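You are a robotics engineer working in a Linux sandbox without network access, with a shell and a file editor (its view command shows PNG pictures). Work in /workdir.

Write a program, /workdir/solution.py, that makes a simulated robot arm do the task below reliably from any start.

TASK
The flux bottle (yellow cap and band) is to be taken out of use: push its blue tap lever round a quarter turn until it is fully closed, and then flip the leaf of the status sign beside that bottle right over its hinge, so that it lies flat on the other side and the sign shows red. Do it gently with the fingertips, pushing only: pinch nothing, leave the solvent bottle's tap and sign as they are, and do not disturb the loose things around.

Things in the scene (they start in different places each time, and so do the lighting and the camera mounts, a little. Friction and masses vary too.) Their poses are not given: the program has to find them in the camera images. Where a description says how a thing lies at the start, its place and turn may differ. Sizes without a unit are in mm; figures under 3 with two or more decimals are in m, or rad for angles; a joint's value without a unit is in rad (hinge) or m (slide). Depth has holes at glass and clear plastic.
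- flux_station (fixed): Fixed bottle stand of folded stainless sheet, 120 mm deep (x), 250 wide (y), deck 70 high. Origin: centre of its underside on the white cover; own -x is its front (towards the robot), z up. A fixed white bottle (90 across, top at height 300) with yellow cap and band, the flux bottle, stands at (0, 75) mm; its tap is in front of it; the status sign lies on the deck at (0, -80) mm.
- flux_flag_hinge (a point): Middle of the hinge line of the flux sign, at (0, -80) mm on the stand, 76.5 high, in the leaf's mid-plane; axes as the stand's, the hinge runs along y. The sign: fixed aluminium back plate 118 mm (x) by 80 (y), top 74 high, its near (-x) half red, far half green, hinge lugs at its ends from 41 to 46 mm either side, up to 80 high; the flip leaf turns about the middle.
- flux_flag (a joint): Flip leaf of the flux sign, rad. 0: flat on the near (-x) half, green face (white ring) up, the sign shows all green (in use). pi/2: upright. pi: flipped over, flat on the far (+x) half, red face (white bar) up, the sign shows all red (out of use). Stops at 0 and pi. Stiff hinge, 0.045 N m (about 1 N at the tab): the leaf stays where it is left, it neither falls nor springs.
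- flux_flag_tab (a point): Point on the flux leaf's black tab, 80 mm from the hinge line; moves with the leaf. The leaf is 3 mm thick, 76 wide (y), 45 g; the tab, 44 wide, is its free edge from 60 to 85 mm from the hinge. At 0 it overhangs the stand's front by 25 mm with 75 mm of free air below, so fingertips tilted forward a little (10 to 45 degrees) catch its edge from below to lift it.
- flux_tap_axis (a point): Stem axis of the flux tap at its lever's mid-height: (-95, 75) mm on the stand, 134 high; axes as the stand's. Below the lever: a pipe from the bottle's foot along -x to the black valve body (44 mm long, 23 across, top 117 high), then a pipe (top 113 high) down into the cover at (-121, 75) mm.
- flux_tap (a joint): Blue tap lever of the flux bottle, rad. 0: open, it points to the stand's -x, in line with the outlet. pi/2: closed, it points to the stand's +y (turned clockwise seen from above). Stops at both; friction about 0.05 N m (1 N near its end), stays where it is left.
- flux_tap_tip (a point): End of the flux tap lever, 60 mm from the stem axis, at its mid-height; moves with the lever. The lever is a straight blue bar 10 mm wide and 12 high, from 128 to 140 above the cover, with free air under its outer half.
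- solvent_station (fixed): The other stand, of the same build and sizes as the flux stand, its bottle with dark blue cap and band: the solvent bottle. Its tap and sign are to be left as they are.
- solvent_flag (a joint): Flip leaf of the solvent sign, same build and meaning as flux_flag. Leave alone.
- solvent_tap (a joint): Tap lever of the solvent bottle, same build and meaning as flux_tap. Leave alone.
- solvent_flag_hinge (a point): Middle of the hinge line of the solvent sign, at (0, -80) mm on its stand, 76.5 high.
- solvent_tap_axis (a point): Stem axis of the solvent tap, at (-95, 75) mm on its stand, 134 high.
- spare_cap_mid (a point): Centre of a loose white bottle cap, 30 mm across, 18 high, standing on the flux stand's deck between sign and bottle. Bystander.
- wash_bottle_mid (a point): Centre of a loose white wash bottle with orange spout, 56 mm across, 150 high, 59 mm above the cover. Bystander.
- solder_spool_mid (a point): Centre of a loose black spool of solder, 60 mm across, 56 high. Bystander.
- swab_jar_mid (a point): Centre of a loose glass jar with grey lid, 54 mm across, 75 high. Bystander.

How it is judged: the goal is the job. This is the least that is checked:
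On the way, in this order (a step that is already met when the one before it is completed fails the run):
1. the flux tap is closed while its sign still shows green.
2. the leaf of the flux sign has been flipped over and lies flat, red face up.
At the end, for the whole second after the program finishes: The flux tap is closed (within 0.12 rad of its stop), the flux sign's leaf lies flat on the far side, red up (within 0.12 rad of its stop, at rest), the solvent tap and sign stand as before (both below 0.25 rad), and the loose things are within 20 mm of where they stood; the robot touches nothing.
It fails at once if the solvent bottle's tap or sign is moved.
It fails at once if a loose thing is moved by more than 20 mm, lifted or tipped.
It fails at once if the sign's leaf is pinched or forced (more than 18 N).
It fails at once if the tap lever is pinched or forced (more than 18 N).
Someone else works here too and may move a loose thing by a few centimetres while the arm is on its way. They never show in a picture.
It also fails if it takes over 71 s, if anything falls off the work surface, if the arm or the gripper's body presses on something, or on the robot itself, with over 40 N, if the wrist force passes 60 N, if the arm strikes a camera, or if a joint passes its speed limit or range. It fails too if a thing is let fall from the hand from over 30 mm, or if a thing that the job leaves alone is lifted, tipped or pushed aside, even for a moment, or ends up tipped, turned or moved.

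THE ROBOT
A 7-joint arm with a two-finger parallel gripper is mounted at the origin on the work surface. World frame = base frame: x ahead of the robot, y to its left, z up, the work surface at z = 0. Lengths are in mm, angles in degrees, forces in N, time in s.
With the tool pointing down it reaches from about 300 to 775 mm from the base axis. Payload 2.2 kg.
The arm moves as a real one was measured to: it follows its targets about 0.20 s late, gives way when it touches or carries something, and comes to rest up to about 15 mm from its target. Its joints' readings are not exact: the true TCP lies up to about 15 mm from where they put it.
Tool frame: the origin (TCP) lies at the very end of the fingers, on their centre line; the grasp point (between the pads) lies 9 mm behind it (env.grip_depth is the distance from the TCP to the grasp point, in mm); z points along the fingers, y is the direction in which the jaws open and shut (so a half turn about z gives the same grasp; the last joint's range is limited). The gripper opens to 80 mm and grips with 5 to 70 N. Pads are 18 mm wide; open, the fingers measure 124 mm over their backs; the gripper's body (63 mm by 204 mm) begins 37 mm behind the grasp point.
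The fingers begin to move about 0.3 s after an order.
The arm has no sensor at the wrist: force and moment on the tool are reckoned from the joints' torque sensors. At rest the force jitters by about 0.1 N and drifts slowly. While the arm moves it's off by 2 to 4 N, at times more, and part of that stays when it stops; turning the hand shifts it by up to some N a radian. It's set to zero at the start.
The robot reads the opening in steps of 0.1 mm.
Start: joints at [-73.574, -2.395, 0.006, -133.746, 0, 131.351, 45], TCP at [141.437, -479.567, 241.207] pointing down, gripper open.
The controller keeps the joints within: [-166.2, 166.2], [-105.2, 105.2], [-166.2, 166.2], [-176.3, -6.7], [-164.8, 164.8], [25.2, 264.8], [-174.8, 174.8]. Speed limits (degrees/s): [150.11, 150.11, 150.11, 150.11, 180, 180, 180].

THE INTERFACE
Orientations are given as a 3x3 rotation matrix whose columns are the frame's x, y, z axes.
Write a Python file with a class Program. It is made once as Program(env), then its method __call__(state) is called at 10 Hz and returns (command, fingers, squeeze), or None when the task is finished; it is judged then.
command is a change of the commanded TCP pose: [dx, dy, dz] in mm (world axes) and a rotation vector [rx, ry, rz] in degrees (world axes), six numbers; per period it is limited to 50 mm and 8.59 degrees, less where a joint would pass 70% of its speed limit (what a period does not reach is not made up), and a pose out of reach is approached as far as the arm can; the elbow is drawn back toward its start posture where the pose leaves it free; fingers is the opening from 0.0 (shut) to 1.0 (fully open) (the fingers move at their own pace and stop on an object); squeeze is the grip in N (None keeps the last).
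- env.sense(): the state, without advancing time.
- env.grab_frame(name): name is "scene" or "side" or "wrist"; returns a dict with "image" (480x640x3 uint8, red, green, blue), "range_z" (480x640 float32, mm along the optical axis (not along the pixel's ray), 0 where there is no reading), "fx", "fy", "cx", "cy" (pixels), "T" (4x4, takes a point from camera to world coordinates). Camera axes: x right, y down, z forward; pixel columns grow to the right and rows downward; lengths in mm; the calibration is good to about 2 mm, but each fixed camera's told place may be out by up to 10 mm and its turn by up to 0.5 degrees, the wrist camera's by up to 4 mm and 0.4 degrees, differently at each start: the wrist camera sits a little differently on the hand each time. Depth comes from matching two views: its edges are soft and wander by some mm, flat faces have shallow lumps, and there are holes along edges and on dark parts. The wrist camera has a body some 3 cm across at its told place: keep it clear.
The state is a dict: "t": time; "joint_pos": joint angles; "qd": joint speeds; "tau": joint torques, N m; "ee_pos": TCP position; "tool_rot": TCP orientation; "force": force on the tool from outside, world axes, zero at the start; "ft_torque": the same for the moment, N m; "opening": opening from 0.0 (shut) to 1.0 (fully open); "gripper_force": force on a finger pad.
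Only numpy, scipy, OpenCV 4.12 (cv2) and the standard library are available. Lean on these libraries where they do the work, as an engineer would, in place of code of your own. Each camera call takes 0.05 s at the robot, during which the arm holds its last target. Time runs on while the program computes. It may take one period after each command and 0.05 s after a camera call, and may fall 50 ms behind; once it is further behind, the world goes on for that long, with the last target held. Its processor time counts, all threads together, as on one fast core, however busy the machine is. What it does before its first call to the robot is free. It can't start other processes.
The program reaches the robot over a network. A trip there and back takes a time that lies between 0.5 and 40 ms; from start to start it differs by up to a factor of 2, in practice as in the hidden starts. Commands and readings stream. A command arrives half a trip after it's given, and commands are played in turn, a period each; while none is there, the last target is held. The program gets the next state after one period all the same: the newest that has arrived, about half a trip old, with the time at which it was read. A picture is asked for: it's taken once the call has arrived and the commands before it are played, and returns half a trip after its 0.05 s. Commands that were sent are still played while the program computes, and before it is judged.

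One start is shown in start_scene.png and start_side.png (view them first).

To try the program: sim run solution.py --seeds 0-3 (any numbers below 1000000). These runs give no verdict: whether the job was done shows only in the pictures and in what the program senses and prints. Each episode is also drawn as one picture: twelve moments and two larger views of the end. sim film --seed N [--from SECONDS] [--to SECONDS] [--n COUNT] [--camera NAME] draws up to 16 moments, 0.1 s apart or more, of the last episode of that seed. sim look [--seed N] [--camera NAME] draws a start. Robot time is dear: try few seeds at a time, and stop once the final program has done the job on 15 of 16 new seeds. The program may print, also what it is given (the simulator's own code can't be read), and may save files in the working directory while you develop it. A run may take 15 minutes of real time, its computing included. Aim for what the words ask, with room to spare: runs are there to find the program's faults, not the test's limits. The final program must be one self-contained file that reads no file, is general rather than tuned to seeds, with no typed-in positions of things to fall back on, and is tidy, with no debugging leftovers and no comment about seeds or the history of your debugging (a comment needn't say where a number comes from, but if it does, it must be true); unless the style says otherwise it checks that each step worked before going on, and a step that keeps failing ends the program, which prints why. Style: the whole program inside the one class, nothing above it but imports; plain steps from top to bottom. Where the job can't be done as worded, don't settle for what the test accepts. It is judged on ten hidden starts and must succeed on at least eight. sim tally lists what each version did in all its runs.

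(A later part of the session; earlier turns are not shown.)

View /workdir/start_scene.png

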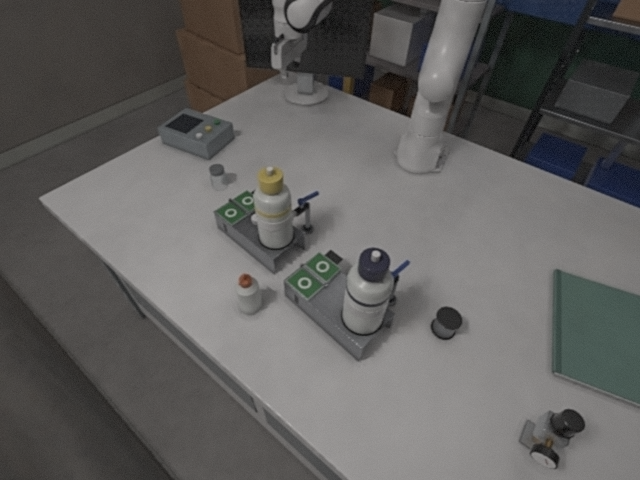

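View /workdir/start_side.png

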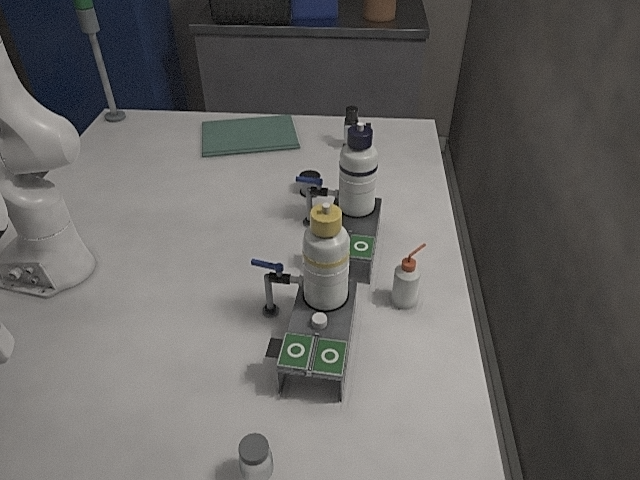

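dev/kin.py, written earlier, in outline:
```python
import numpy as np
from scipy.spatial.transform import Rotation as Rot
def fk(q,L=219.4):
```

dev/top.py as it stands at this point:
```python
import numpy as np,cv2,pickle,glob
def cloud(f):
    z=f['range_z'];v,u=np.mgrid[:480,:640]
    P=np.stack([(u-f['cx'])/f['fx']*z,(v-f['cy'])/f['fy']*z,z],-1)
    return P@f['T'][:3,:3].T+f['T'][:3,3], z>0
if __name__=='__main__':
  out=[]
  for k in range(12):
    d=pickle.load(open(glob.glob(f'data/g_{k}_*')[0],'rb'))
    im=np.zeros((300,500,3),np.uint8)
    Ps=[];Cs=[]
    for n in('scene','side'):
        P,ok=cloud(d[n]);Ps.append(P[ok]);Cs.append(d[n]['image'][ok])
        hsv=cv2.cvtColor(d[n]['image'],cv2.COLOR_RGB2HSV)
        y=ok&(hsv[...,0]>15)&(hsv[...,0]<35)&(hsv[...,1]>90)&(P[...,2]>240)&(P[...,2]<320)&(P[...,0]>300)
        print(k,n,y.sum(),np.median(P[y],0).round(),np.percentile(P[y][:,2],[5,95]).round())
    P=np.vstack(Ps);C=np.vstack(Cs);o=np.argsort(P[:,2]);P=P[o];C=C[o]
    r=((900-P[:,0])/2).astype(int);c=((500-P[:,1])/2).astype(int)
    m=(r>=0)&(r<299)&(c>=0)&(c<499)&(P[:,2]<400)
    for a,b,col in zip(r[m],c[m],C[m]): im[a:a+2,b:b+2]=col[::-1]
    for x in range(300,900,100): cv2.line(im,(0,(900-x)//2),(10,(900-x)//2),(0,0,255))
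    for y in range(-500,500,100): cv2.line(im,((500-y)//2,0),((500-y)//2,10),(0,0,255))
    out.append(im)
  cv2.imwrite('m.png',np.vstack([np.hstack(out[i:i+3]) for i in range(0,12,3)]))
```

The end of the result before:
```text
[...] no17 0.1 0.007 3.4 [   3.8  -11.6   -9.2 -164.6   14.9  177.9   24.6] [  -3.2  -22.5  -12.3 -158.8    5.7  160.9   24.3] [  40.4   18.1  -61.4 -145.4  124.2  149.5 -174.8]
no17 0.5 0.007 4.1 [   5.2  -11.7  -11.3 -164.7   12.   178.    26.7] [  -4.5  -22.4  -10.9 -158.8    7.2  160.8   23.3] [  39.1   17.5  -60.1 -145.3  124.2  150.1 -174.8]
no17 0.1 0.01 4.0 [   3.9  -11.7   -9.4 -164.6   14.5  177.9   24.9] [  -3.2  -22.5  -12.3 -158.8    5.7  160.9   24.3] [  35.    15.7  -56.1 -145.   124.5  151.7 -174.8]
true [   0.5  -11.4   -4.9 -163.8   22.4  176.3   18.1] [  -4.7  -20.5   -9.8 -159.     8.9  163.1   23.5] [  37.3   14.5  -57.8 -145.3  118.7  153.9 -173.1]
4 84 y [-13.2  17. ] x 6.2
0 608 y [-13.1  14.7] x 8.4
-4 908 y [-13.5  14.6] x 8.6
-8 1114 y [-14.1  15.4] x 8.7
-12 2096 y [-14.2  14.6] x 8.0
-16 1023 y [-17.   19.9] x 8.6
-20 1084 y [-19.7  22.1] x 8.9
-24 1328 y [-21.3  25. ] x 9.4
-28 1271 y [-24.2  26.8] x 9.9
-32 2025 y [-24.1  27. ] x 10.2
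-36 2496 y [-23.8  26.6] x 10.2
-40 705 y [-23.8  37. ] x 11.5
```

```bash
cd /workdir; sim film --seed 4 --from 12 --to 24 --n 4 --camera side;  sim film --seed 4 --from 12 --to 24 --n 4 --camera scene
```

```text
picture: /workdir/pics/part_0_4.png
picture: /workdir/pics/part_1_4.png
```

View /workdir/pics/part_0_4.png

View /workdir/pics/part_1_4.png

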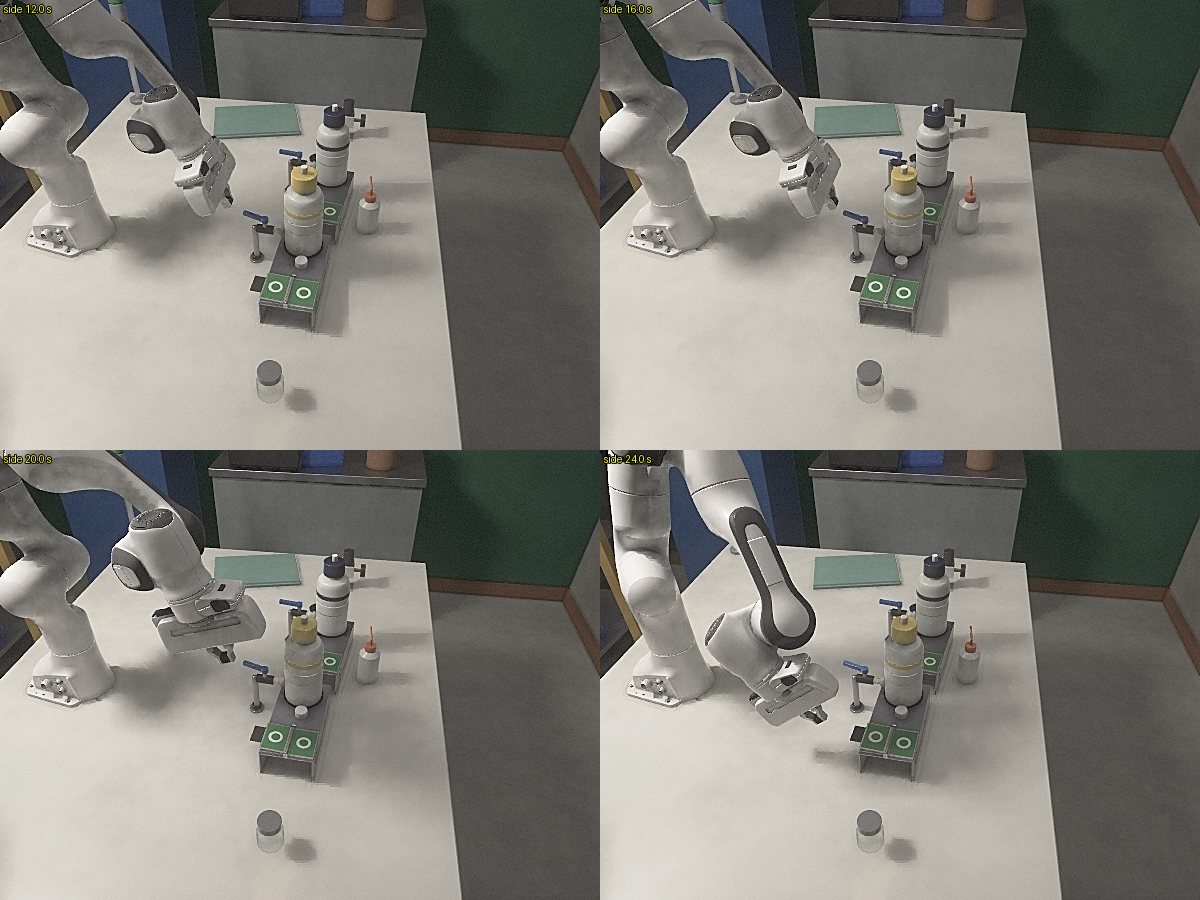

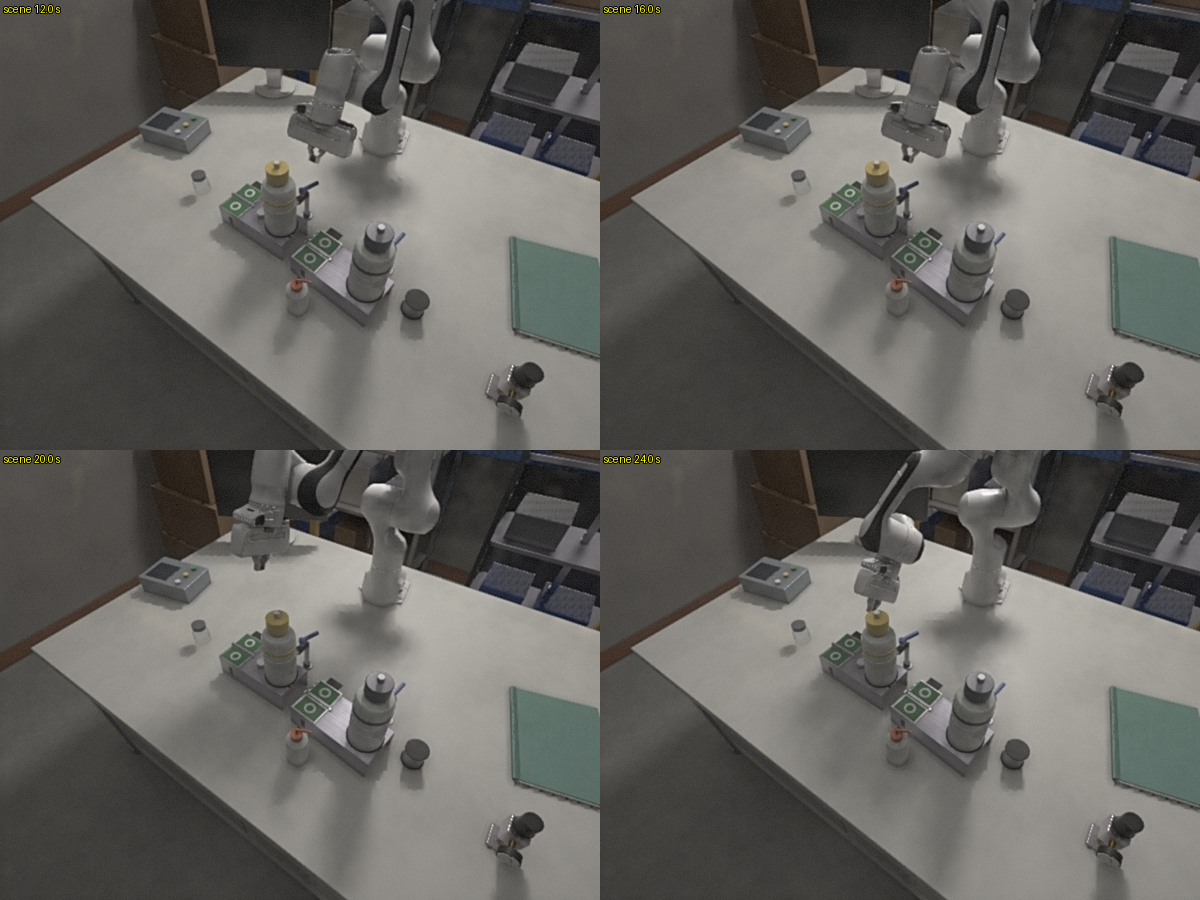

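```bash
cd /workdir; cat > dev/explore.py <<'E'
import numpy as np, itertools, sys, time
from scipy.spatial.transform import Rotation as Rot
from kin import A,D,AL,Q0,LO,HI
np.set_printoptions(precision=0,suppress=True,linewidth=200)
def fk(q):
    T=np.eye(4);Ts=[]
    for a,d,al,t in zip(A,D,AL,q.T):
        M=np.zeros((len(q),4,4));ca,sa,c,s=np.cos(al),np.sin(al),np.cos(t),np.sin(t)
        M[:,0,0]=c;M[:,0,1]=-s;M[:,0,3]=a;M[:,1,0]=s*ca;M[:,1,1]=c*ca;M[:,1,2]=-sa;M[:,1,3]=-d*sa
        M[:,2,0]=s*sa;M[:,2,1]=c*sa;M[:,2,2]=ca;M[:,2,3]=d*ca;M[:,3,3]=1
        T=T@M;Ts.append(T)
    c=np.sqrt(.5);Ts.append(T@np.array([[c,c,0,0],[-c,c,0,0],[0,0,1,219.4],[0,0,0,1]]))
    return np.stack(Ts,1)
W=np.array([0,1,1,1,1,1,0])
def ik(q,p,R,k,n=2):
    for it in range(n):
        F=fk(q);E=F[:,7];z=F[:,:7,:3,2]
        J=np.concatenate([np.cross(z,E[:,None,:3,3]-F[:,:7,:3,3])/1000,z],2).transpose(0,2,1)
        e=np.c_[(p-E[:,:3,3])/1000,(R*Rot.from_matrix(E[:,:3,:3]).inv()).as_rotvec()]
        pull=k*W*(Q0-q)*(it==0)
        Jt=J.transpose(0,2,1)
        q=q+pull+(Jt@np.linalg.solve(J@Jt+1e-5*np.eye(6),e[...,None]-J@pull[...,None]))[...,0]
    return q
SP=[(7,x,y,z,15) for x in(-16.5,16.5) for y in np.linspace(-87,87,7) for z in(-61,-95)]+[(7,82,-22,-93,17),(7,0,0,-140,47),(7,0,60,-135,28),(7,0,0,-180,47),
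 (5,0,0,0,55),(5,88,30,0,55),(4,0,75,0,57),(4,0,80,-60,40),(4,0,70,-120,40),(4,0,0,-220,60)]
SP=np.array(SP);LK=SP[:,0].astype(int)
def centres(q):
    F=fk(q)[:,LK];return np.einsum('nkij,kj->nki',F[...,:3,:3],SP[:,1:4])+F[...,:3,3]
def ori(head,tilt,twist):
    return Rot.from_euler('ZYZ',np.stack(np.broadcast_arrays(head,-tilt,twist-head),-1),degrees=True)*Rot.from_euler('x',180,degrees=True)
def layout(rng,left):
    while True:
        S=[np.array([rng.uniform(550,680),s*rng.uniform(130,210),rng.uniform(-12,12)]) for s in(1,-1)]
        if S[0][1]-S[1][1]>290: break
    f,o=S if left else S[::-1]
    w=np.array([max(rng.uniform(740,850),max(f[0],o[0])+100),rng.uniform(-60,120)])
    return f,o,w
def W2(S,p): return Rot.from_euler('z',S[2],degrees=True).apply(p)+[S[0],S[1],0]
def dist(P,f,o,w):
    ds=[P[...,2]]
    def cyl(c,r,t):
        a=np.hypot(P[...,0]-c[0],P[...,1]-c[1])-r;b=P[...,2]-t
        ds.append(np.hypot(np.maximum(a,0),np.maximum(b,0))+np.minimum(np.maximum(a,b),0))
    for S in(f,o):
        b=W2(S,[0,75,0]);cyl(b,45,235);cyl(b,26,285);cyl(b,8,300)
        for x in(-70,-95,-120,-150): cyl(W2(S,[x,75,0]),10,140)
        L=(P-[S[0],S[1],0])@Rot.from_euler('z',S[2],degrees=True).as_matrix()
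        ds.append(np.linalg.norm(np.maximum(abs(L)-[60,125,75],0),axis=-1))
    cyl(W2(f,[0,-5,0]),30,88);cyl(w,28,115);cyl(w,30,150)
    return np.min(ds,0)
def plan(f,o,w,C):
    t0,t1,h0,h1,tw,dy=C.T;N=len(C)
    az=np.degrees(np.arctan2(*W2(f,[-60,-80,0])[1::-1]))
    pts=[(-150,260,-1),(-130,130,0),(-125,56,0),(-87,56,0),(-85,72,0)]+[(-r*np.cos(np.radians(a)),76.5+r*np.sin(np.radians(a)),s) for a,r,s in((20,75,.1),(45,65,.25),(75,58,.45),(105,54,.65),(135,50,.85),(160,48,1))]+[(46,83,1)]
    q=np.tile(np.radians([az,-20,0,-150,0,150,45+az]),(N,1));clear=np.full(N,999.);sw=np.zeros(N);prev=None;who=np.zeros((N,2));qm=np.zeros((N,7))
    for i,(x,z,s) in enumerate(pts):
        par=np.c_[np.full(N,x),-80+dy,np.full(N,z),az+h0+(h1-h0)*max(s,0),t0+(t1-t0)*s if s>=0 else np.full(N,20),tw+f[2]]
        if prev is None: q=ik(q,W2(f,par[:,:3]),ori(*par[:,3:].T),.3,1);
        if prev is None:
            for _ in range(8): q=ik(q,W2(f,par[:,:3]),ori(*par[:,3:].T),.3,1)
            prev=par;continue
        n=6 if i<3 else 2
        for j in range(1,n+1):
            c=prev+(par-prev)*j/n
            q1=ik(q,W2(f,c[:,:3]),ori(*c[:,3:].T),.18)
            sw=np.maximum(sw,np.degrees(abs(q1-q).max(1)));q=q1
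            d=dist(centres(q),f,o,w)-SP[:,4];m=d.min(1);who[m<clear]=np.c_[d.argmin(1),np.full(N,i)][m<clear];clear=np.minimum(clear,m)
            sw[((q<LO+.07)|(q>HI-.07)).any(1)]=999;qm=np.maximum(qm,abs(np.degrees(q)))
        prev=par
    return clear,sw,who,qm
if __name__=='__main__':
    rng=np.random.default_rng(0)
    C=np.array(list(itertools.product([35],[15,25,35,45],[-8,0,8],[-20,-10,0,10,20],[-90,-60,-30,0,30,60,75,90,105,120],[-10,0,10])),float)
    for left in(1,0):
        for k in range(20):
            f,o,w=layout(rng,left);cl,sw,who,qm=plan(f,o,w,C)
            sc=np.where(sw<15,cl,-99);b=sc.argmax()
            r=np.where(C[:,2]==0,sc,-99);r2=np.where((C[:,2]==0)&(C[:,3]==0),sc,-99)
            print(f,o,w,'best',C[b],round(cl[b]),round(sw[b]),who[b],qm[b][[2,3,4,5]],'h0=0',round(r.max()),'radial',round(r2.max()),C[r2.argmax()],flush=True)
E
cd dev; time python3 explore.py
```

```text
[633. 152. -11.] [ 552. -195.   10.] [807.  71.] best [ 35.  15.  -8. -20. -90. -10.] 29 999 [12. 11.] [ 35. 155. 139. 179.] h0=0 -99 radial -99 [ 35.  15.  -8. -20. -90. -10.]
[621. 205.   8.] [ 550. -199.  -11.] [820. -28.] best [ 35.  15.   0. -20. -60. -10.] 33 8 [12. 11.] [ 13. 155.   5. 214.] h0=0 33 radial 30 [ 35.  15.   0.   0. 120. -10.]
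[662. 173.  -5.] [ 605. -132.   -9.] [814.  56.] best [ 35.  15.   0. -20. 120.   0.] 31 11 [12. 11.] [ 24. 150.  21. 211.] h0=0 31 radial 27 [ 35.  15.   0.   0. 120.   0.]
[630. 161.  12.] [ 678. -185.    4.] [816.  10.] best [ 35.  15.   0.  20. -90.   0.] 29 8 [34. 11.] [ 13. 153.   7. 212.] h0=0 29 radial 20 [ 35.  15.   0.   0. -90.   0.]
[568. 188.   1.] [ 590. -169.    9.] [843.   4.] best [ 35.  15.   0.  20.  60. -10.] 35 9 [14. 11.] [ 26. 166.  16. 222.] h0=0 35 radial 29 [ 35.  15.   0.   0. -60. -10.]
[624. 156.   2.] [ 594. -161.    9.] [765.  52.] best [ 35.  15.   0. -20. 120.   0.] 24 13 [12. 11.] [ 15. 158.   7. 215.] h0=0 24 radial 20 [ 35.  15.   0.   0. 120.   0.]
[561. 197.   7.] [ 581. -200.  -11.] [777. -33.] best [ 35.  15.   0.  20.  60. -10.] 33 9 [28.  8.] [ 25. 166.  16. 221.] h0=0 33 radial 30 [ 35.  15.   0.   0. -60. -10.]
[609. 194.  -6.] [ 557. -162.   -7.] [750.  44.] best [ 35.  15.  -8. -20. -90. -10.] 10 999 [14. 11.] [ 53. 158. 137. 179.] h0=0 -99 radial -99 [ 35.  15.  -8. -20. -90. -10.]
[589. 184.  -7.] [ 672. -159.   -9.] [809. 107.] best [ 35.  15.   0.  20. -90. -10.] 32 15 [26. 11.] [ 35. 164.  17. 220.] h0=0 32 radial 29 [ 35.  15.   0.   0. -90. -10.]
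[607. 206.  -0.] [ 605. -180.   12.] [844.  23.] best [ 35.  15.  -8. -20. -90. -10.] 29 999 [12. 11.] [ 39. 156. 139. 179.] h0=0 -99 radial -99 [ 35.  15.  -8. -20. -90. -10.]
[649. 170.   1.] [ 652. -163.    6.] [818. 108.] best [ 35.  15.   0.  20.  60. -10.] 34 8 [14. 11.] [ 16. 153.   7. 212.] h0=0 34 radial 26 [ 35.  15.   0.   0.  60. -10.]
[565. 188.  10.] [ 676. -131.    9.] [848. 112.] best [ 35.  15.   0. -10. -60. -10.] 32 12 [12. 11.] [ 24. 164.  11. 220.] h0=0 32 radial 30 [ 35.  15.   0.   0. -60. -10.]
[569. 208.   9.] [ 657. -168.   -6.] [828. 106.] best [ 35.  15.   0. -20. -60. -10.] 32 9 [34. 11.] [ 17. 163.   7. 219.] h0=0 32 radial 30 [ 35.  15.   0.   0. -60. -10.]
[585. 173.  -1.] [ 671. -133.    6.] [808. -55.] best [ 35.  15.   0.  20. -30. -10.] 33 9 [0. 8.] [ 24. 164.  14. 220.] h0=0 33 radial 29 [ 35.  15.   0.   0. 120. -10.]
[643. 131.   6.] [ 617. -204.  -10.] [833. -48.] best [ 35.  15.   0.   0. -60. -10.] 31 15 [12. 11.] [ 21. 152.  16. 212.] h0=0 31 radial 31 [ 35.  15.   0.   0. -60. -10.]
[595. 164.  11.] [ 623. -151.   -6.] [838. -19.] best [ 35.  15.   0.  10. 120.   0.] 29 8 [34. 11.] [  9. 160.   7. 217.] h0=0 29 radial 24 [ 35.  15.   0.   0. 120.   0.]
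[566. 153.   2.] [ 622. -195.    1.] [772.  14.] best [ 35.  15.   0.  20.  60. -10.] 33 9 [14. 11.] [ 26. 167.  18. 222.] h0=0 33 radial 30 [ 35.  15.   0.   0. -60. -10.]
[656. 180.  11.] [ 598. -174.    2.] [833. -34.] best [ 35.  15.   0.  20. 105. -10.] 30 12 [14. 11.] [ 20. 147.  21. 209.] h0=0 30 radial 29 [ 35.  15.   0.   0. -60. -10.]
[603. 203. -11.] [ 657. -163.    8.] [757.   6.] best [ 35.  15.  -8. -20. -90. -10.] 29 999 [26. 11.] [ 76. 158. 136. 181.] h0=0 -99 radial -99 [ 35.  15.  -8. -20. -90. -10.]
[560. 182.  -5.] [ 641. -206.   -9.] [835. -49.] best [ 35.  15.   0.  20.  60. -10.] 38 12 [14. 11.] [ 30. 169.  20. 224.] h0=0 38 radial 30 [ 35.  15.   0.   0. -30. -10.]
[ 677. -192.   -5.] [600. 164.  -0.] [777.  95.] best [ 35.  35.   8.  20. -30. -10.] 19 13 [10. 11.] [ 38. 135.  42. 201.] h0=0 17 radial 4 [ 35.  35.   0.   0. -30. -10.]
[ 679. -155.   -8.] [665. 171.  -4.] [837.  86.] best [ 35.  25.   0.  20. -30. -10.] 21 7 [0. 8.] [ 13. 141.  12. 205.] h0=0 21 radial 17 [ 35.  25.   0.   0. 120. -10.]
[ 647. -199.   -6.] [637. 207.  10.] [756.  61.] best [ 35.  35.   0.  20. -30. -10.] 17 7 [0. 8.] [ 22. 142.  19. 206.] h0=0 17 radial 4 [ 35.  35.   0.   0. -30. -10.]
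[ 668. -175.    2.] [643. 143.  -3.] [768.  35.] best [ 35.  35.   0.  20. -30. -10.] 10 7 [34. 11.] [ 20. 137.  14. 203.] h0=0 10 radial 6 [ 35.  35.   0.   0. -60.   0.]
[ 574. -184.   -7.] [677. 177.  -4.] [804.  48.] best [ 35.  15.  -8. -20. -90. -10.] 9 999 [34. 11.] [ 59. 155. 209. 186.] h0=0 -99 radial -99 [ 35.  15.  -8. -20. -90. -10.]
[ 601. -200.   -1.] [558. 188. -10.] [840.  78.] best [ 35.  35.  -8.  10. 120. -10.] 2 11 [14. 11.] [ 28. 147.  24. 209.] h0=0 2 radial -2 [ 35.  35.   0.   0. -60.  10.]
[ 559. -200.    3.] [669. 140. -10.] [795. -31.] best [ 35.  15.  -8. -20. -90. -10.] -45 26 [34. 10.] [ 51. 151.  51. 213.] h0=0 -99 radial -99 [ 35.  15.  -8. -20. -90. -10.]
[ 610. -171.    7.] [638. 155.   5.] [750.  44.] best [ 35.  45.  -8.  20. -30. -10.] 1 11 [1. 8.] [ 24. 144.  22. 208.] h0=0 -3 radial -12 [ 35.  35.   0.   0. -90.  10.]
[ 679. -145.   11.] [576. 195.  -0.] [828.  27.] best [ 35.  45.   8.  20. -30. -10.] 6 10 [1. 9.] [ 33. 131.  36. 199.] h0=0 4 radial -6 [ 35.  35.   0.   0. -90.  10.]
[ 669. -135.    8.] [656. 178.   4.] [782.  -1.] best [ 35.  45.   8.  20. -30. -10.] 10 14 [1. 9.] [ 41. 135.  47. 202.] h0=0 8 radial 0 [ 35.  35.   0.   0. 105.  10.]
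[ 605. -200.  -10.] [679. 192.  -0.] [818.  82.] best [ 35.  25.   0.  20. -60.  10.] 11 13 [34. 11.] [ 21. 152.  17. 212.] h0=0 11 radial 3 [ 35.  25.   0.   0. -90.  10.]
[ 579. -159.   -2.] [654. 156.   7.] [800. -40.] best [ 35.  15.  -8. -20. -90. -10.] 4 999 [34. 11.] [ 47. 154. 154. 185.] h0=0 -99 radial -99 [ 35.  15.  -8. -20. -90. -10.]
[ 605. -208.   11.] [657. 209.   8.] [795.  76.] best [ 35.  45.   0.  20. -30. -10.] -4 9 [1. 8.] [ 26. 139.  25. 204.] h0=0 -4 radial -18 [ 35.  45.   0.   0. -90.   0.]
[ 641. -154.    6.] [669. 168.   9.] [803. -43.] best [ 35.  45.   0.  20. -30. -10.] 7 9 [1. 9.] [ 27. 141.  24. 205.] h0=0 7 radial -3 [ 35.  35.   0.   0. -60.  10.]
[ 606. -164.    2.] [601. 136.  -1.] [753. 108.] best [ 35.  35.  -8.   0. 120. -10.] 3 14 [34. 11.] [ 34. 148.  31. 210.] h0=0 -99 radial -99 [ 35.  15.  -8. -20. -90. -10.]
[ 626. -133.    5.] [639. 196.  10.] [803.  89.] best [ 35.  35.  -8.  20.   0. -10.] 7 15 [15.  8.] [ 32. 146.  30. 208.] h0=0 1 radial 1 [ 35.  35.   0.   0. -60.  10.]
[ 596. -144.   -3.] [619. 195.  12.] [823.  19.] best [ 35.  15.  -8. -20. -90. -10.] 9 999 [34. 11.] [ 36. 153. 144. 184.] h0=0 -99 radial -99 [ 35.  15.  -8. -20. -90. -10.]
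[ 561. -186.   -4.] [623. 169.  10.] [759.  61.] best [ 35.  15.  -8. -20. -90. -10.] -65 999 [34. 11.] [170. 163.  77. 220.] h0=0 -99 radial -99 [ 35.  15.  -8. -20. -90. -10.]
[ 576. -171.  -11.] [597. 156.  11.] [758.  99.] best [ 35.  25.   0.  10. 120.  10.] 14 12 [14. 11.] [ 15. 160.  11. 217.] h0=0 14 radial 12 [ 35.  25.   0.   0. 120.  10.]
[ 623. -131.    5.] [653. 175.  -7.] [819.  56.] best [ 35.  35.  -8.   0. 120. -10.] 4 11 [34. 11.] [ 29. 147.  25. 209.] h0=0 1 radial 1 [ 35.  35.   0.   0. -60.  10.]

real	1m31.693s
user	1m24.358s
sys	0m7.380s
```

```bash
cd /workdir/dev; cat > ex2.py <<'E'
from explore import *
import explore, pickle
from multiprocessing import Pool
def plan(f,o,w,jar,C,q3=0,t0=35):
    t1,h1,tw,dy,g=C.T;N=len(C)
    pts=[(-130,300,-1),(-130,140,0),(-125,60,0),(-87,56,0),(-85,72,0)]+[(-r*np.cos(np.radians(a)),76.5+r*np.sin(np.radians(a)),s) for a,r,s in((20,75,.1),(45,65,.25),(75,58,.45),(105,54,.65),(135,50,.85),(160,46,1))]+[(42,83,1)]
    def pose(c):
        P=W2(f,c[:,:3]);p=P
        off=np.c_[0*g,-(g/2+6.3)*(g>0),0*g]
        for _ in range(3):
            az=np.degrees(np.arctan2(p[:,1],p[:,0]));R=ori(az+c[:,3],c[:,4],az+tw);p=P-R.apply(off)
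        return p,R,az
    clear=np.full(N,999.);sw=np.zeros(N);prev=None;who=np.zeros((N,2));qm=np.zeros((N,7));swi=np.zeros(N)
    for i,(x,z,s) in enumerate(pts):
        par=np.c_[np.full(N,x),-80+dy*np.interp(s,[.3,.7],[.3,1]),np.full(N,z),h1*max(s,0)**2,t0+(t1-t0)*s if s>=0 else np.full(N,25)]
        if prev is None:
            p,R,az=pose(par);q=np.radians(np.array([0,-20,q3,-150,0,150,45])+np.c_[az-q3,np.zeros((N,5)),-tw])
            for _ in range(5): q=ik(q,p,R,0,1)
            prev=par;continue
        n=8 if i<2 else 4 if i<3 else 2
        for j in range(1,n+1):
            p,R,_=pose(prev+(par-prev)*j/n)
            q1=ik(q,p,R,.18)
            st=np.degrees(abs(q1-q).max(1));swi[st>sw]=i;sw=np.maximum(sw,st);q=q1
            P=np.concatenate([centres(q),(p+R.apply(np.c_[0*g,g/2+6,0*g-6]))[:,None],(p+R.apply(np.c_[0*g,g/2+12,0*g-30]))[:,None]],1)
            a=np.hypot(P[...,0]-jar[0],P[...,1]-jar[1])-27;b=P[...,2]-75
            d=np.minimum(dist(P,f,o,w),np.hypot(np.maximum(a,0),np.maximum(b,0)))-np.r_[SP[:,4],10,12];d[g==0,-2:]=99
            m=d.min(1);who[m<clear]=np.c_[d.argmin(1),np.full(N,i)][m<clear];clear=np.minimum(clear,m)
            sw[((q<LO+.07)|(q>HI-.07)).any(1)]=999;qm=np.maximum(qm,abs(np.degrees(q)))
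        prev=par
    return clear,sw,who,qm,swi
C=np.array([c for c in itertools.product([12,20,30,40,50],[-15,0,15],[-90,-60,-30,-15,0,15,30,60,90,105,120],[-18,0,18],[0,40,80]) if c[4]==0 or -60<=c[2]<=15],float)
def job(k):
    rng=np.random.default_rng(k);left=k%2
    f,o,w=layout(rng,left)
    while True:
        jar=np.array([rng.uniform(510,630),rng.uniform(-480,-370)])
        if jar[1]<min(f[1],o[1])-170:break
    cl,sw,who,qm,swi=plan(f,o,w,jar,C,rng.uniform(-4,4))
    sc=np.where(sw<12,cl,-99);b=sc.argmax();r=np.where(C[:,4]==0,sc,-99);r2=np.where(C[:,1]==0,sc,-99)
    print(f,o,w,jar,'best',C[b],round(sc[b]),round(sw[b]),swi[b],who[b],qm[b][[2,3,4,5]],'closed',round(r.max()),C[r.argmax()],'radial',round(r2.max()),flush=True)
    return sc
if __name__=='__main__':
    with Pool(4) as P: S=np.array(P.map(job,list(range(0,60,2))+list(range(1,60,2))))
    pickle.dump((C,S),open('ex2.pkl','wb'))
E
time OMP_NUM_THREADS=1 python3 ex2.py | sort -k2
```

```text
[635. 134. -12.] [ 659. -177.   -7.] [823. -13.] [ 560. -430.] best [ 12. -15. 120. -18.   0.] 38 6 1.0 [ 0. 10.] [  6. 158.   2. 215.] closed 38 [ 12. -15. 120. -18.   0.] radial 35
[667. 135.   4.] [ 611. -184.  -11.] [767. -28.] [ 627. -447.] best [ 12.  15. 120.   0.   0.] 34 6 7.0 [14. 11.] [  5. 149.   2. 209.] closed 34 [ 12.  15. 120.   0.   0.] radial 31
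[660. 143.   1.] [ 598. -147.   -3.] [787.  50.] [ 598. -478.] best [ 12. -15. 120.  18.   0.] 22 6 7.0 [27.  8.] [  5. 151.   2. 210.] closed 22 [ 12. -15. 120.  18.   0.] radial 22
[612. 143.   6.] [ 565. -161.    0.] [787.  46.] [ 599. -375.] best [ 12.  15. 120.  18.   0.] 28 6 1.0 [34. 11.] [  6. 158.   2. 215.] closed 28 [ 12.  15. 120.  18.   0.] radial 25
[663. 153.   2.] [ 651. -187.   10.] [835. 105.] [ 513. -432.] best [ 12.  15.  60. -18.   0.] 30 6 7.0 [28.  8.] [  5. 150.   2. 210.] closed 30 [ 12.  15.  60. -18.   0.] radial 29
[673. 155.  -6.] [ 579. -193.   -7.] [829.  72.] [ 561. -426.] best [ 12.  15.  30. -18.   0.] 38 6 7.0 [14. 11.] [  5. 150.   3. 210.] closed 38 [ 12.  15.  30. -18.   0.] radial 34
[641. 155.  -9.] [ 592. -204.    7.] [741. -24.] [ 545. -376.] best [ 12.  15. 120. -18.   0.] 41 6 1.0 [16. 11.] [  6. 156.   2. 214.] closed 41 [ 12.  15. 120. -18.   0.] radial 40
[639. 167.   8.] [ 594. -162.   -8.] [787.  71.] [ 545. -443.] best [ 12.  15. 120.  18.   0.] 27 6 7.0 [34. 11.] [  5. 152.   2. 211.] closed 27 [ 12.  15. 120.  18.   0.] radial 24
[594. 167.  10.] [ 673. -138.  -12.] [790. 103.] [ 607. -381.] best [ 12.  15. 120.   0.   0.] 31 6 1.0 [34. 11.] [  7. 160.   2. 216.] closed 31 [ 12.  15. 120.   0.   0.] radial 26
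[567. 170.   2.] [ 554. -142.   10.] [748. -37.] [ 624. -412.] best [ 12. -15. 105. -18.   0.] 35 7 1.0 [14. 11.] [  9. 166.   3. 221.] closed 35 [ 12. -15. 105. -18.   0.] radial 34
[557. 171.   0.] [ 584. -140.  -12.] [783.   8.] [ 513. -454.] best [ 12. -15. 105. -18.   0.] 35 7 1.0 [14. 11.] [ 10. 169.   3. 223.] closed 35 [ 12. -15. 105. -18.   0.] radial 34
[625. 172.   6.] [ 656. -171.    7.] [828.  47.] [ 559. -406.] best [ 12. -15. 120. -18.   0.] 37 6 7.0 [34. 11.] [  6. 155.   2. 213.] closed 37 [ 12. -15. 120. -18.   0.] radial 35
[615. 173.  -9.] [ 590. -176.    7.] [757. -19.] [ 623. -407.] best [ 12.  15. 120. -18.   0.] 41 6 1.0 [26.  7.] [  7. 160.   3. 216.] closed 41 [ 12.  15. 120. -18.   0.] radial 39
[608. 175.  10.] [ 583. -177.   -3.] [823.  38.] [ 534. -423.] best [ 12.   0. 120. -18.   0.] 35 6 1.0 [14. 11.] [  1. 157.   1. 215.] closed 35 [ 12.   0. 120. -18.   0.] radial 35
[597. 177.  -3.] [ 631. -182.  -12.] [825. 119.] [ 571. -468.] best [ 12. -15. 120. -18.   0.] 39 6 1.0 [26.  7.] [  7. 162.   2. 218.] closed 39 [ 12. -15. 120. -18.   0.] radial 38
[652. 178.   5.] [ 562. -180.   12.] [787. -40.] [ 625. -406.] best [ 12. -15. -60. -18.   0.] 38 6 7.0 [12. 11.] [  5. 151.   2. 210.] closed 38 [ 12. -15. -60. -18.   0.] radial 36
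[640. 181.  -9.] [ 565. -182.    8.] [762. -21.] [ 596. -428.] best [ 12.  15. 120. -18.   0.] 41 6 1.0 [26.  7.] [  6. 155.   2. 213.] closed 41 [ 12.  15. 120. -18.   0.] radial 39
[642. 183. -10.] [ 641. -156.   -1.] [848. -48.] [ 532. -468.] best [ 12.  15. 120. -18.   0.] 40 6 1.0 [26.  7.] [  6. 155.   2. 213.] closed 40 [ 12.  15. 120. -18.   0.] radial 39
[551. 188.  -4.] [ 671. -138.    4.] [830.  64.] [ 630. -395.] best [ 12.  15. 120. -18.   0.] 40 7 1.0 [14. 11.] [ 12. 169.   6. 223.] closed 40 [ 12.  15. 120. -18.   0.] radial 40
[646. 190.  -1.] [ 563. -207.   -4.] [762.  94.] [ 572. -460.] best [ 30.  15.  15. -18.  80.] 37 5 1.0 [38.  3.] [ 17. 151.   3. 210.] closed 34 [ 30.  15.   0. -18.   0.] radial 34
[674. 191.  -9.] [ 658. -198.   -4.] [796.  48.] [ 551. -412.] best [ 12. -15. 120. -18.   0.] 37 6 7.0 [26.  7.] [  5. 149.   2. 209.] closed 37 [ 12. -15. 120. -18.   0.] radial 36
[679. 193.  -9.] [ 579. -191.   10.] [779.  81.] [ 528. -420.] best [ 30.  15.   0. -18.   0.] 37 5 1.0 [ 0. 11.] [ 16. 148.   2. 208.] closed 37 [ 30.  15.   0. -18.   0.] radial 34
[655. 195.   0.] [ 587. -134.   -3.] [785. -52.] [ 516. -370.] best [ 12. -15. 105. -18.   0.] 35 6 7.0 [14. 11.] [  5. 151.   2. 210.] closed 35 [ 12. -15. 105. -18.   0.] radial 35
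[640. 195.  -4.] [ 556. -176.   -8.] [819.   2.] [ 565. -373.] best [ 12.  15. -60. -18.   0.] 40 6 7.0 [12. 11.] [  6. 154.   2. 212.] closed 40 [ 12.  15. -60. -18.   0.] radial 39
[626. 196.  -9.] [ 599. -145.   -8.] [741. 115.] [ 522. -377.] best [20. 15. 30.  0.  0.] 29 6 1.0 [24. 11.] [ 10. 156.   3. 214.] closed 29 [20. 15. 30.  0.  0.] radial 29
[662. 198.   7.] [ 584. -136.   11.] [808. -60.] [ 619. -372.] best [ 12. -15. 120. -18.   0.] 37 6 7.0 [0. 4.] [  5. 147.   2. 208.] closed 37 [ 12. -15. 120. -18.   0.] radial 35
[658. 200.  -7.] [ 580. -169.    6.] [817. 110.] [ 518. -426.] best [ 12.  15.  30. -18.   0.] 38 6 7.0 [14. 11.] [  5. 151.   2. 210.] closed 38 [ 12.  15.  30. -18.   0.] radial 34
[631. 202.   7.] [ 579. -154.    9.] [741.  88.] [ 606. -429.] best [ 40.  15.   0. -18.   0.] 27 6 1.0 [ 8. 11.] [ 22. 153.  12. 212.] closed 27 [ 40.  15.   0. -18.   0.] radial 26
[605. 204.  -5.] [ 558. -155.    5.] [826.  37.] [ 547. -379.] best [ 12.  15. 120. -18.   0.] 41 6 1.0 [16. 11.] [  7. 160.   3. 216.] closed 41 [ 12.  15. 120. -18.   0.] radial 39
[617. 206.  -9.] [ 673. -155.   -2.] [831.  14.] [ 576. -477.] best [ 12.  15. 120. -18.   0.] 40 6 1.0 [26.  7.] [  7. 158.   3. 215.] closed 40 [ 12.  15. 120. -18.   0.] radial 39
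[ 551. -174.   11.] [630. 176.   0.] [784. -57.] [ 539. -376.] best [40. 15. 15. 18. 80.] 8 6 1.0 [34.  3.] [ 21. 153.  14. 211.] closed 1 [ 40.  15.  15. -18.   0.] radial -1
[ 552. -195.   10.] [633. 152. -11.] [807.  71.] [ 575. -377.] best [40. 15. 15. 18. 80.] 7 5 1.0 [38. 11.] [ 21. 151.  13. 210.] closed 0 [ 40.  15.  15. -18.   0.] radial -1
[ 554. -134.   -4.] [661. 201.   6.] [836. 111.] [ 574. -394.] best [ 12.  15. -15. -18.  80.] 37 7 1.0 [0. 3.] [  8. 165.   2. 221.] closed 17 [ 30.   0. -30. -18.   0.] radial 32
[ 558. -185.   10.] [645. 185.  11.] [792.   1.] [ 582. -400.] best [40. 15. 15. 18. 80.] 9 5 1.0 [34.  3.] [ 22. 151.  13. 210.] closed 1 [ 40.  15. -15. -18.   0.] radial 0
[ 561. -179.   -3.] [673. 171.  11.] [828. -29.] [ 615. -420.] best [ 30.  15.   0. -18.  80.] 32 6 1.0 [ 6. 11.] [ 19. 158.   5. 215.] closed 14 [ 30.  15.  30. -18.   0.] radial 29
[ 561. -208.    2.] [602. 187.  -5.] [811.  44.] [ 567. -467.] best [ 30.  15.   0. -18.  80.] 22 6 1.0 [34. 11.] [ 18. 153.   3. 212.] closed 7 [ 40.  15. -15. -18.   0.] radial 13
[ 562. -178.    5.] [584. 154.   8.] [761. -50.] [ 543. -408.] best [ 30.  15. -15. -18.  80.] 20 6 1.0 [ 8. 11.] [ 18. 156.   5. 215.] closed 7 [ 40.  15. -15. -18.   0.] radial 10
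[ 569. -171.   -9.] [674. 147.   8.] [816.  92.] [ 561. -375.] best [ 12. -15. -30. -18.  80.] 24 6 1.0 [38. 11.] [  8. 163.   3. 220.] closed 19 [ 30.   0. -30. -18.   0.] radial 23
[ 573. -158.   -6.] [583. 206.  -7.] [814. -39.] [ 618. -386.] best [ 12.  15. -15. -18.  80.] 37 6 1.0 [38.  3.] [  7. 161.   2. 218.] closed 19 [ 30.   0. -30. -18.   0.] radial 35
[ 577. -198.   -9.] [590. 200.  -6.] [774. -35.] [ 573. -378.] best [ 12. -15. -30. -18.  80.] 22 6 1.0 [38. 11.] [  7. 159.   3. 218.] closed 17 [ 30.   0. -30. -18.   0.] radial 21
[ 592. -185.   11.] [571. 176.  -3.] [846.  61.] [ 610. -429.] best [40. 15. 15. 18. 80.] 10 5 1.0 [34.  3.] [ 22. 145.  10. 206.] closed 1 [ 40.  15. -15. -18.   0.] radial 0
[ 595. -180.  -11.] [624. 164. -10.] [836.  94.] [ 515. -392.] best [ 12.  15.  15. -18.  80.] 38 6 7.0 [14.  3.] [  5. 154.   2. 212.] closed 23 [ 20.  15. -30. -18.   0.] radial 37
[ 599. -209.    3.] [620. 157.  -3.] [814.  -1.] [ 592. -466.] best [ 40.  15.   0. -18.  80.] 22 5 1.0 [ 6. 11.] [ 22. 146.   9. 208.] closed 7 [ 40.  15. -15. -18.   0.] radial 13
[ 602. -185.    0.] [573. 162.   9.] [799.  98.] [ 540. -464.] best [ 30.  15.   0. -18.  80.] 32 5 1.0 [14.  3.] [ 17. 149.   2. 210.] closed 11 [ 40.  15. -15. -18.   0.] radial 27
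[ 616. -175.    2.] [593. 162.   2.] [836. -44.] [ 599. -390.] best [30. 15. 15.  0. 80.] 19 5 1.0 [34. 11.] [ 16. 146.   2. 207.] closed 11 [ 40.  15. -15. -18.   0.] radial 18
[ 618. -163.  -10.] [586. 167.  -9.] [751. 118.] [ 593. -431.] best [ 12.  15.  15. -18.  80.] 39 6 7.0 [14.  3.] [  5. 151.   2. 210.] closed 23 [ 20.  15.  30. -18.   0.] radial 38
[ 625. -137.   -1.] [579. 171. -10.] [813. -37.] [ 621. -378.] best [ 12.  15. -15. -18.  80.] 34 6 7.0 [38. 11.] [  5. 152.   2. 212.] closed 16 [ 30.   0. -30. -18.   0.] radial 32
[ 627. -193.    9.] [581. 164. -10.] [776. -40.] [ 558. -415.] best [ 40.  15.  15. -18.  80.] 16 5 1.0 [34.  3.] [ 22. 139.   4. 202.] closed 5 [ 40.  15. -15. -18.   0.] radial 6
[ 631. -205.  -10.] [668. 136.  -5.] [809.  80.] [ 571. -398.] best [20. 15. 15.  0. 80.] 32 5 1.0 [34. 11.] [  8. 146.   3. 207.] closed 19 [ 30.   0. -30. -18.   0.] radial 29
[ 632. -205.  -11.] [613. 150.   5.] [832.  29.] [ 563. -427.] best [ 12.  15.  15. -18.  80.] 38 6 7.0 [14.  3.] [  4. 146.   2. 206.] closed 20 [ 20.  15. -30. -18.   0.] radial 35
[ 635. -167.   12.] [598. 146. -10.] [834.  91.] [ 516. -419.] best [40. 15.  0.  0. 80.] 16 5 1.0 [34. 11.] [ 22. 141.   7. 204.] closed 4 [ 40.  15. -15. -18.   0.] radial 5
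[ 635. -169.    7.] [551. 200.  -6.] [837. 102.] [ 573. -374.] best [ 30.  15.   0. -18.  80.] 20 5 1.0 [34. 11.] [ 15. 142.   3. 205.] closed 8 [ 40.  15. -15. -18.   0.] radial 17
[ 640. -182.    9.] [600. 178.   0.] [805.  35.] [ 603. -457.] best [ 40.  15.   0. -18.  80.] 19 5 1.0 [34.  3.] [ 22. 139.   5. 204.] closed 7 [ 40.  15. -15. -18.   0.] radial 10
[ 641. -138.   11.] [651. 165.   9.] [824.  81.] [ 525. -430.] best [ 40.  15.   0. -18.  80.] 22 5 1.0 [ 8. 11.] [ 22. 142.   6. 205.] closed 7 [ 40.  15. -15. -18.   0.] radial 11
[ 643. -195.    1.] [614. 149. -10.] [810. -30.] [ 577. -461.] best [ 30.  15.   0. -18.  80.] 30 5 1.0 [34. 11.] [ 14. 141.   3. 205.] closed 10 [ 40.  15. -15. -18.   0.] radial 27
[ 644. -174.   -6.] [644. 131.  12.] [807.   5.] [ 581. -451.] best [ 12.  15. -15. -18.  80.] 37 6 7.0 [38.  3.] [  4. 148.   4. 210.] closed 19 [ 30.   0. -30. -18.   0.] radial 37
[ 653. -200.   -3.] [593. 209.  -4.] [788.   7.] [ 523. -427.] best [ 20.  15. -15. -18.  80.] 33 5 1.0 [34. 11.] [  7. 143.   3. 206.] closed 13 [ 40.  15.   0. -18.   0.] radial 29
[ 662. -181.    1.] [658. 159.   5.] [824.  69.] [ 566. -417.] best [ 30.  15.   0. -18.  80.] 29 5 1.0 [12. 11.] [ 14. 139.   3. 203.] closed 12 [ 40.  15. -15. -18.   0.] radial 29
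[ 676. -143.    9.] [566. 151.  -2.] [776.   1.] [ 591. -412.] best [ 30.  15.   0. -18.  80.] 24 5 1.0 [34. 11.] [ 13. 137.   3. 202.] closed 9 [ 40.  15. -15. -18.   0.] radial 22
[ 677. -149.    4.] [652. 197.   1.] [777.  40.] [ 558. -451.] best [ 30.  15.   0. -18.  80.] 32 5 1.0 [ 6. 11.] [ 13. 138.   3. 203.] closed 12 [ 40.  15. -15. -18.   0.] radial 29

real	0m22.776s
user	1m17.313s
sys	0m5.034s
```

```bash
cd /workdir; cat > dev/col.py <<'E'
import pickle,glob,cv2,numpy as np
from top import cloud
np.set_printoptions(precision=1,suppress=True,linewidth=200)
for k in range(12):
    d=pickle.load(open(glob.glob(f'data/g_{k}_*')[0],'rb'));o=[]
    for n in('scene','side'):
        P,ok=cloud(d[n]);h=cv2.cvtColor(cv2.blur(d[n]['image'],(3,3)),cv2.COLOR_RGB2HSV)
        r=np.hypot(P[...,0],P[...,1]);g=ok&(P[...,2]>240)&(P[...,2]<315)&(r>300)&(r<900)&(P[...,0]>200)
        y=g&(h[...,0]>=15)&(h[...,0]<=35)&(h[...,1]>60)&(h[...,2]>50)
        c=np.median(P[y],0);near=np.linalg.norm(P[y]-c,axis=1)<45
        o.append(f'{n} {y.sum()} {near.sum()} {c} hsv {np.median(h[y],0)}')
    P,ok=cloud(d['wrist']);st=d['st'];Pt=((P-st['ee_pos'])@st['tool_rot'])[ok];Pt=Pt[Pt[:,2]<20];s=Pt[Pt[:,2]>-14]
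    print(*o,'tipz',np.percentile(s[:,2],[90,97,99.5]))
for f in sorted(glob.glob('data/p_*')):
    for fr in pickle.load(open(f,'rb'))[1]:
        P,ok=cloud(fr);h=cv2.cvtColor(cv2.blur(fr['image'],(3,3)),cv2.COLOR_RGB2HSV)
        g=(h[...,0]>45)&(h[...,0]<90)&(h[...,1]>45);b=(h[...,0]>100)&(h[...,0]<125)&(h[...,1]>90)&ok&(abs(P[...,2]-134)<25)
        print('green',np.median(h[g],0),'blue',b.sum(),b.any() and (np.median(h[b],0),np.percentile(P[b][:,2],[10,50,90])),'table',np.median(P[ok&(P[...,2]<30)&(P[...,2]>-30)][:,2]).round(1))
        cs,hi=cv2.findContours(g.astype(np.uint8),cv2.RETR_CCOMP,cv2.CHAIN_APPROX_NONE)
        for c,x in zip(cs,hi[0]):
            if x[3]>=0 and len(c)>30:
                m=cv2.drawContours(np.zeros((480,640),np.uint8),[c],0,1,-1)>0;Q=P[m&ok]
                print('   ring',Q.mean(0),np.median(Q,0),4*np.sqrt(np.linalg.eigvalsh(np.cov(Q.T))))
E
python3 dev/col.py
```

```text
scene 514 502 [642.9 -58.2 270. ] hsv [ 22. 109. 135.] side 657 632 [647.8 -89.2 276. ] hsv [22. 85. 87.] tipz [-1.7  7.7 17.2]
scene 705 683 [560.7 253.4 276.4] hsv [ 21. 117. 137.] side 385 361 [549.1 229.9 262.7] hsv [ 21. 100.  94.] tipz [-1.5  9.  18.1]
scene 784 764 [611.3 274.1 278.1] hsv [ 26.  95. 113.] side 363 349 [598.4 250.5 266.6] hsv [ 25.  96. 112.] tipz [-1.5  7.8 16.6]
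scene 447 435 [ 628.4 -109.1  284.7] hsv [ 25.  93. 123.] side 727 706 [ 623.3 -141.2  274. ] hsv [23. 93. 93.] tipz [-2.4  6.2 16.4]
scene 563 539 [673.5 -97.7 282.6] hsv [ 23. 103. 111.] side 761 728 [ 660.8 -117.9  276.1] hsv [ 22. 103. 136.] tipz [-1.7  8.8 16.8]
scene 740 725 [559.8 255.1 290.4] hsv [ 22.  106.  129.5] side 427 412 [534.3 232.3 278.9] hsv [ 22.  87. 105.] tipz [-0.   9.3 17.3]
scene 457 450 [606.2 -20.3 288.6] hsv [ 22.  92. 104.] side 599 572 [598.4 -54.1 276.1] hsv [ 22.  95. 142.] tipz [-0.   7.4 16.9]
scene 832 805 [634.5 221.3 284.1] hsv [ 24. 107. 139.] side 379 367 [620.9 191.9 275.9] hsv [ 24.  87. 108.] tipz [-2.5  5.7 14.8]
scene 361 353 [590.4 -24.7 274.7] hsv [25. 72. 99.] side 577 560 [573.2 -64.2 274. ] hsv [ 25.  96. 175.] tipz [-1.4  8.7 16.2]
scene 816 789 [677.4 210.2 281.3] hsv [ 20.  107.  140.5] side 449 431 [661.6 184.6 272. ] hsv [ 20.  86. 109.] tipz [-1.6  8.  16.7]
scene 477 455 [ 623.6 -126.2  279.9] hsv [ 26.  92. 120.] side 419 404 [ 611.2 -149.2  288.3] hsv [ 26.  73. 129.] tipz [-0.4  8.1 17.6]
scene 450 438 [ 596.7 -123.6  278.9] hsv [26. 96. 92.] side 692 656 [ 591.7 -151.5  284.8] hsv [ 26.  86. 161.] tipz [-0.5  9.8 17.6]
green [65. 80. 90.] blue 2374 (array([113., 113., 101.]), array([142.8, 150.2, 152.5])) table 11.8
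   ring [522.8  96.   93.4] [522.6  96.   93.3] [ 3.  35.4 35.7]
   ring [585.5  98.9  88.5] [585.6  98.8  88.5] [ 3.2 35.6 36. ]
green [65. 86. 93.] blue 4020 (array([113., 116., 116.]), array([146.6, 148.9, 149.9])) table 8.9
   ring [521.7  99.9  90.4] [521.6 100.   90.4] [ 2.6 33.7 34.2]
green [65. 81. 93.] blue 231 (array([113., 112., 100.]), array([143.7, 149.6, 152.1])) table 10.2
   ring [523.7  93.7  92.9] [523.6  93.9  93. ] [ 2.7 34.7 35.8]
   ring [586.6  96.1  87.6] [586.4  96.2  87.6] [ 2.7 35.2 36.8]
green [ 64.  81. 113.] blue 1 (array([108.,  92.,  75.]), array([136.3, 136.3, 136.3])) table 6.0
   ring [518.1  99.   87.2] [517.9  99.2  87.3] [ 1.5 33.7 37.8]
   ring [580.9 102.1  81.6] [580.5 102.3  81.6] [ 2.  34.4 37.3]
green [ 65.  71. 101.] blue 842 (array([113., 112., 117.]), array([138.1, 143.1, 144.5])) table 6.5
   ring [ 568.  -189.4   88. ] [ 567.8 -189.4   88. ] [ 3.2 36.  36.6]
   ring [593.6 106.3  83. ] [593.5 106.2  83.1] [ 3.3 35.4 36.5]
   ring [ 631.1 -192.    83.2] [ 631.  -192.    83.2] [ 3.1 36.2 36.6]
   ring [656.4  99.6  78.5] [656.3  99.5  78.5] [ 3.1 36.1 36.7]
green [65. 83. 86.] blue 3457 (array([113., 112.,  92.]), array([142.1, 144. , 145.2])) table 3.2
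   ring [ 569.2 -184.3   87.8] [ 569.2 -184.2   87.8] [ 2.7 34.  34.2]
   ring [593.8 111.7  84.6] [593.8 111.7  84.6] [ 2.6 34.3 34.6]
green [65. 76. 78.] blue 0 False table 5.9
   ring [ 567.4 -189.9   86. ] [ 567.2 -189.7   86.1] [ 3.  35.  36.1]
   ring [ 630.6 -192.6   81.2] [ 630.3 -192.4   81.2] [ 3.  35.5 36.9]
green [64. 75. 67.] blue 0 False table 1.5
   ring [ 564.7 -185.    82.2] [ 564.5 -184.7   82.2] [ 1.7 34.1 38.3]
```

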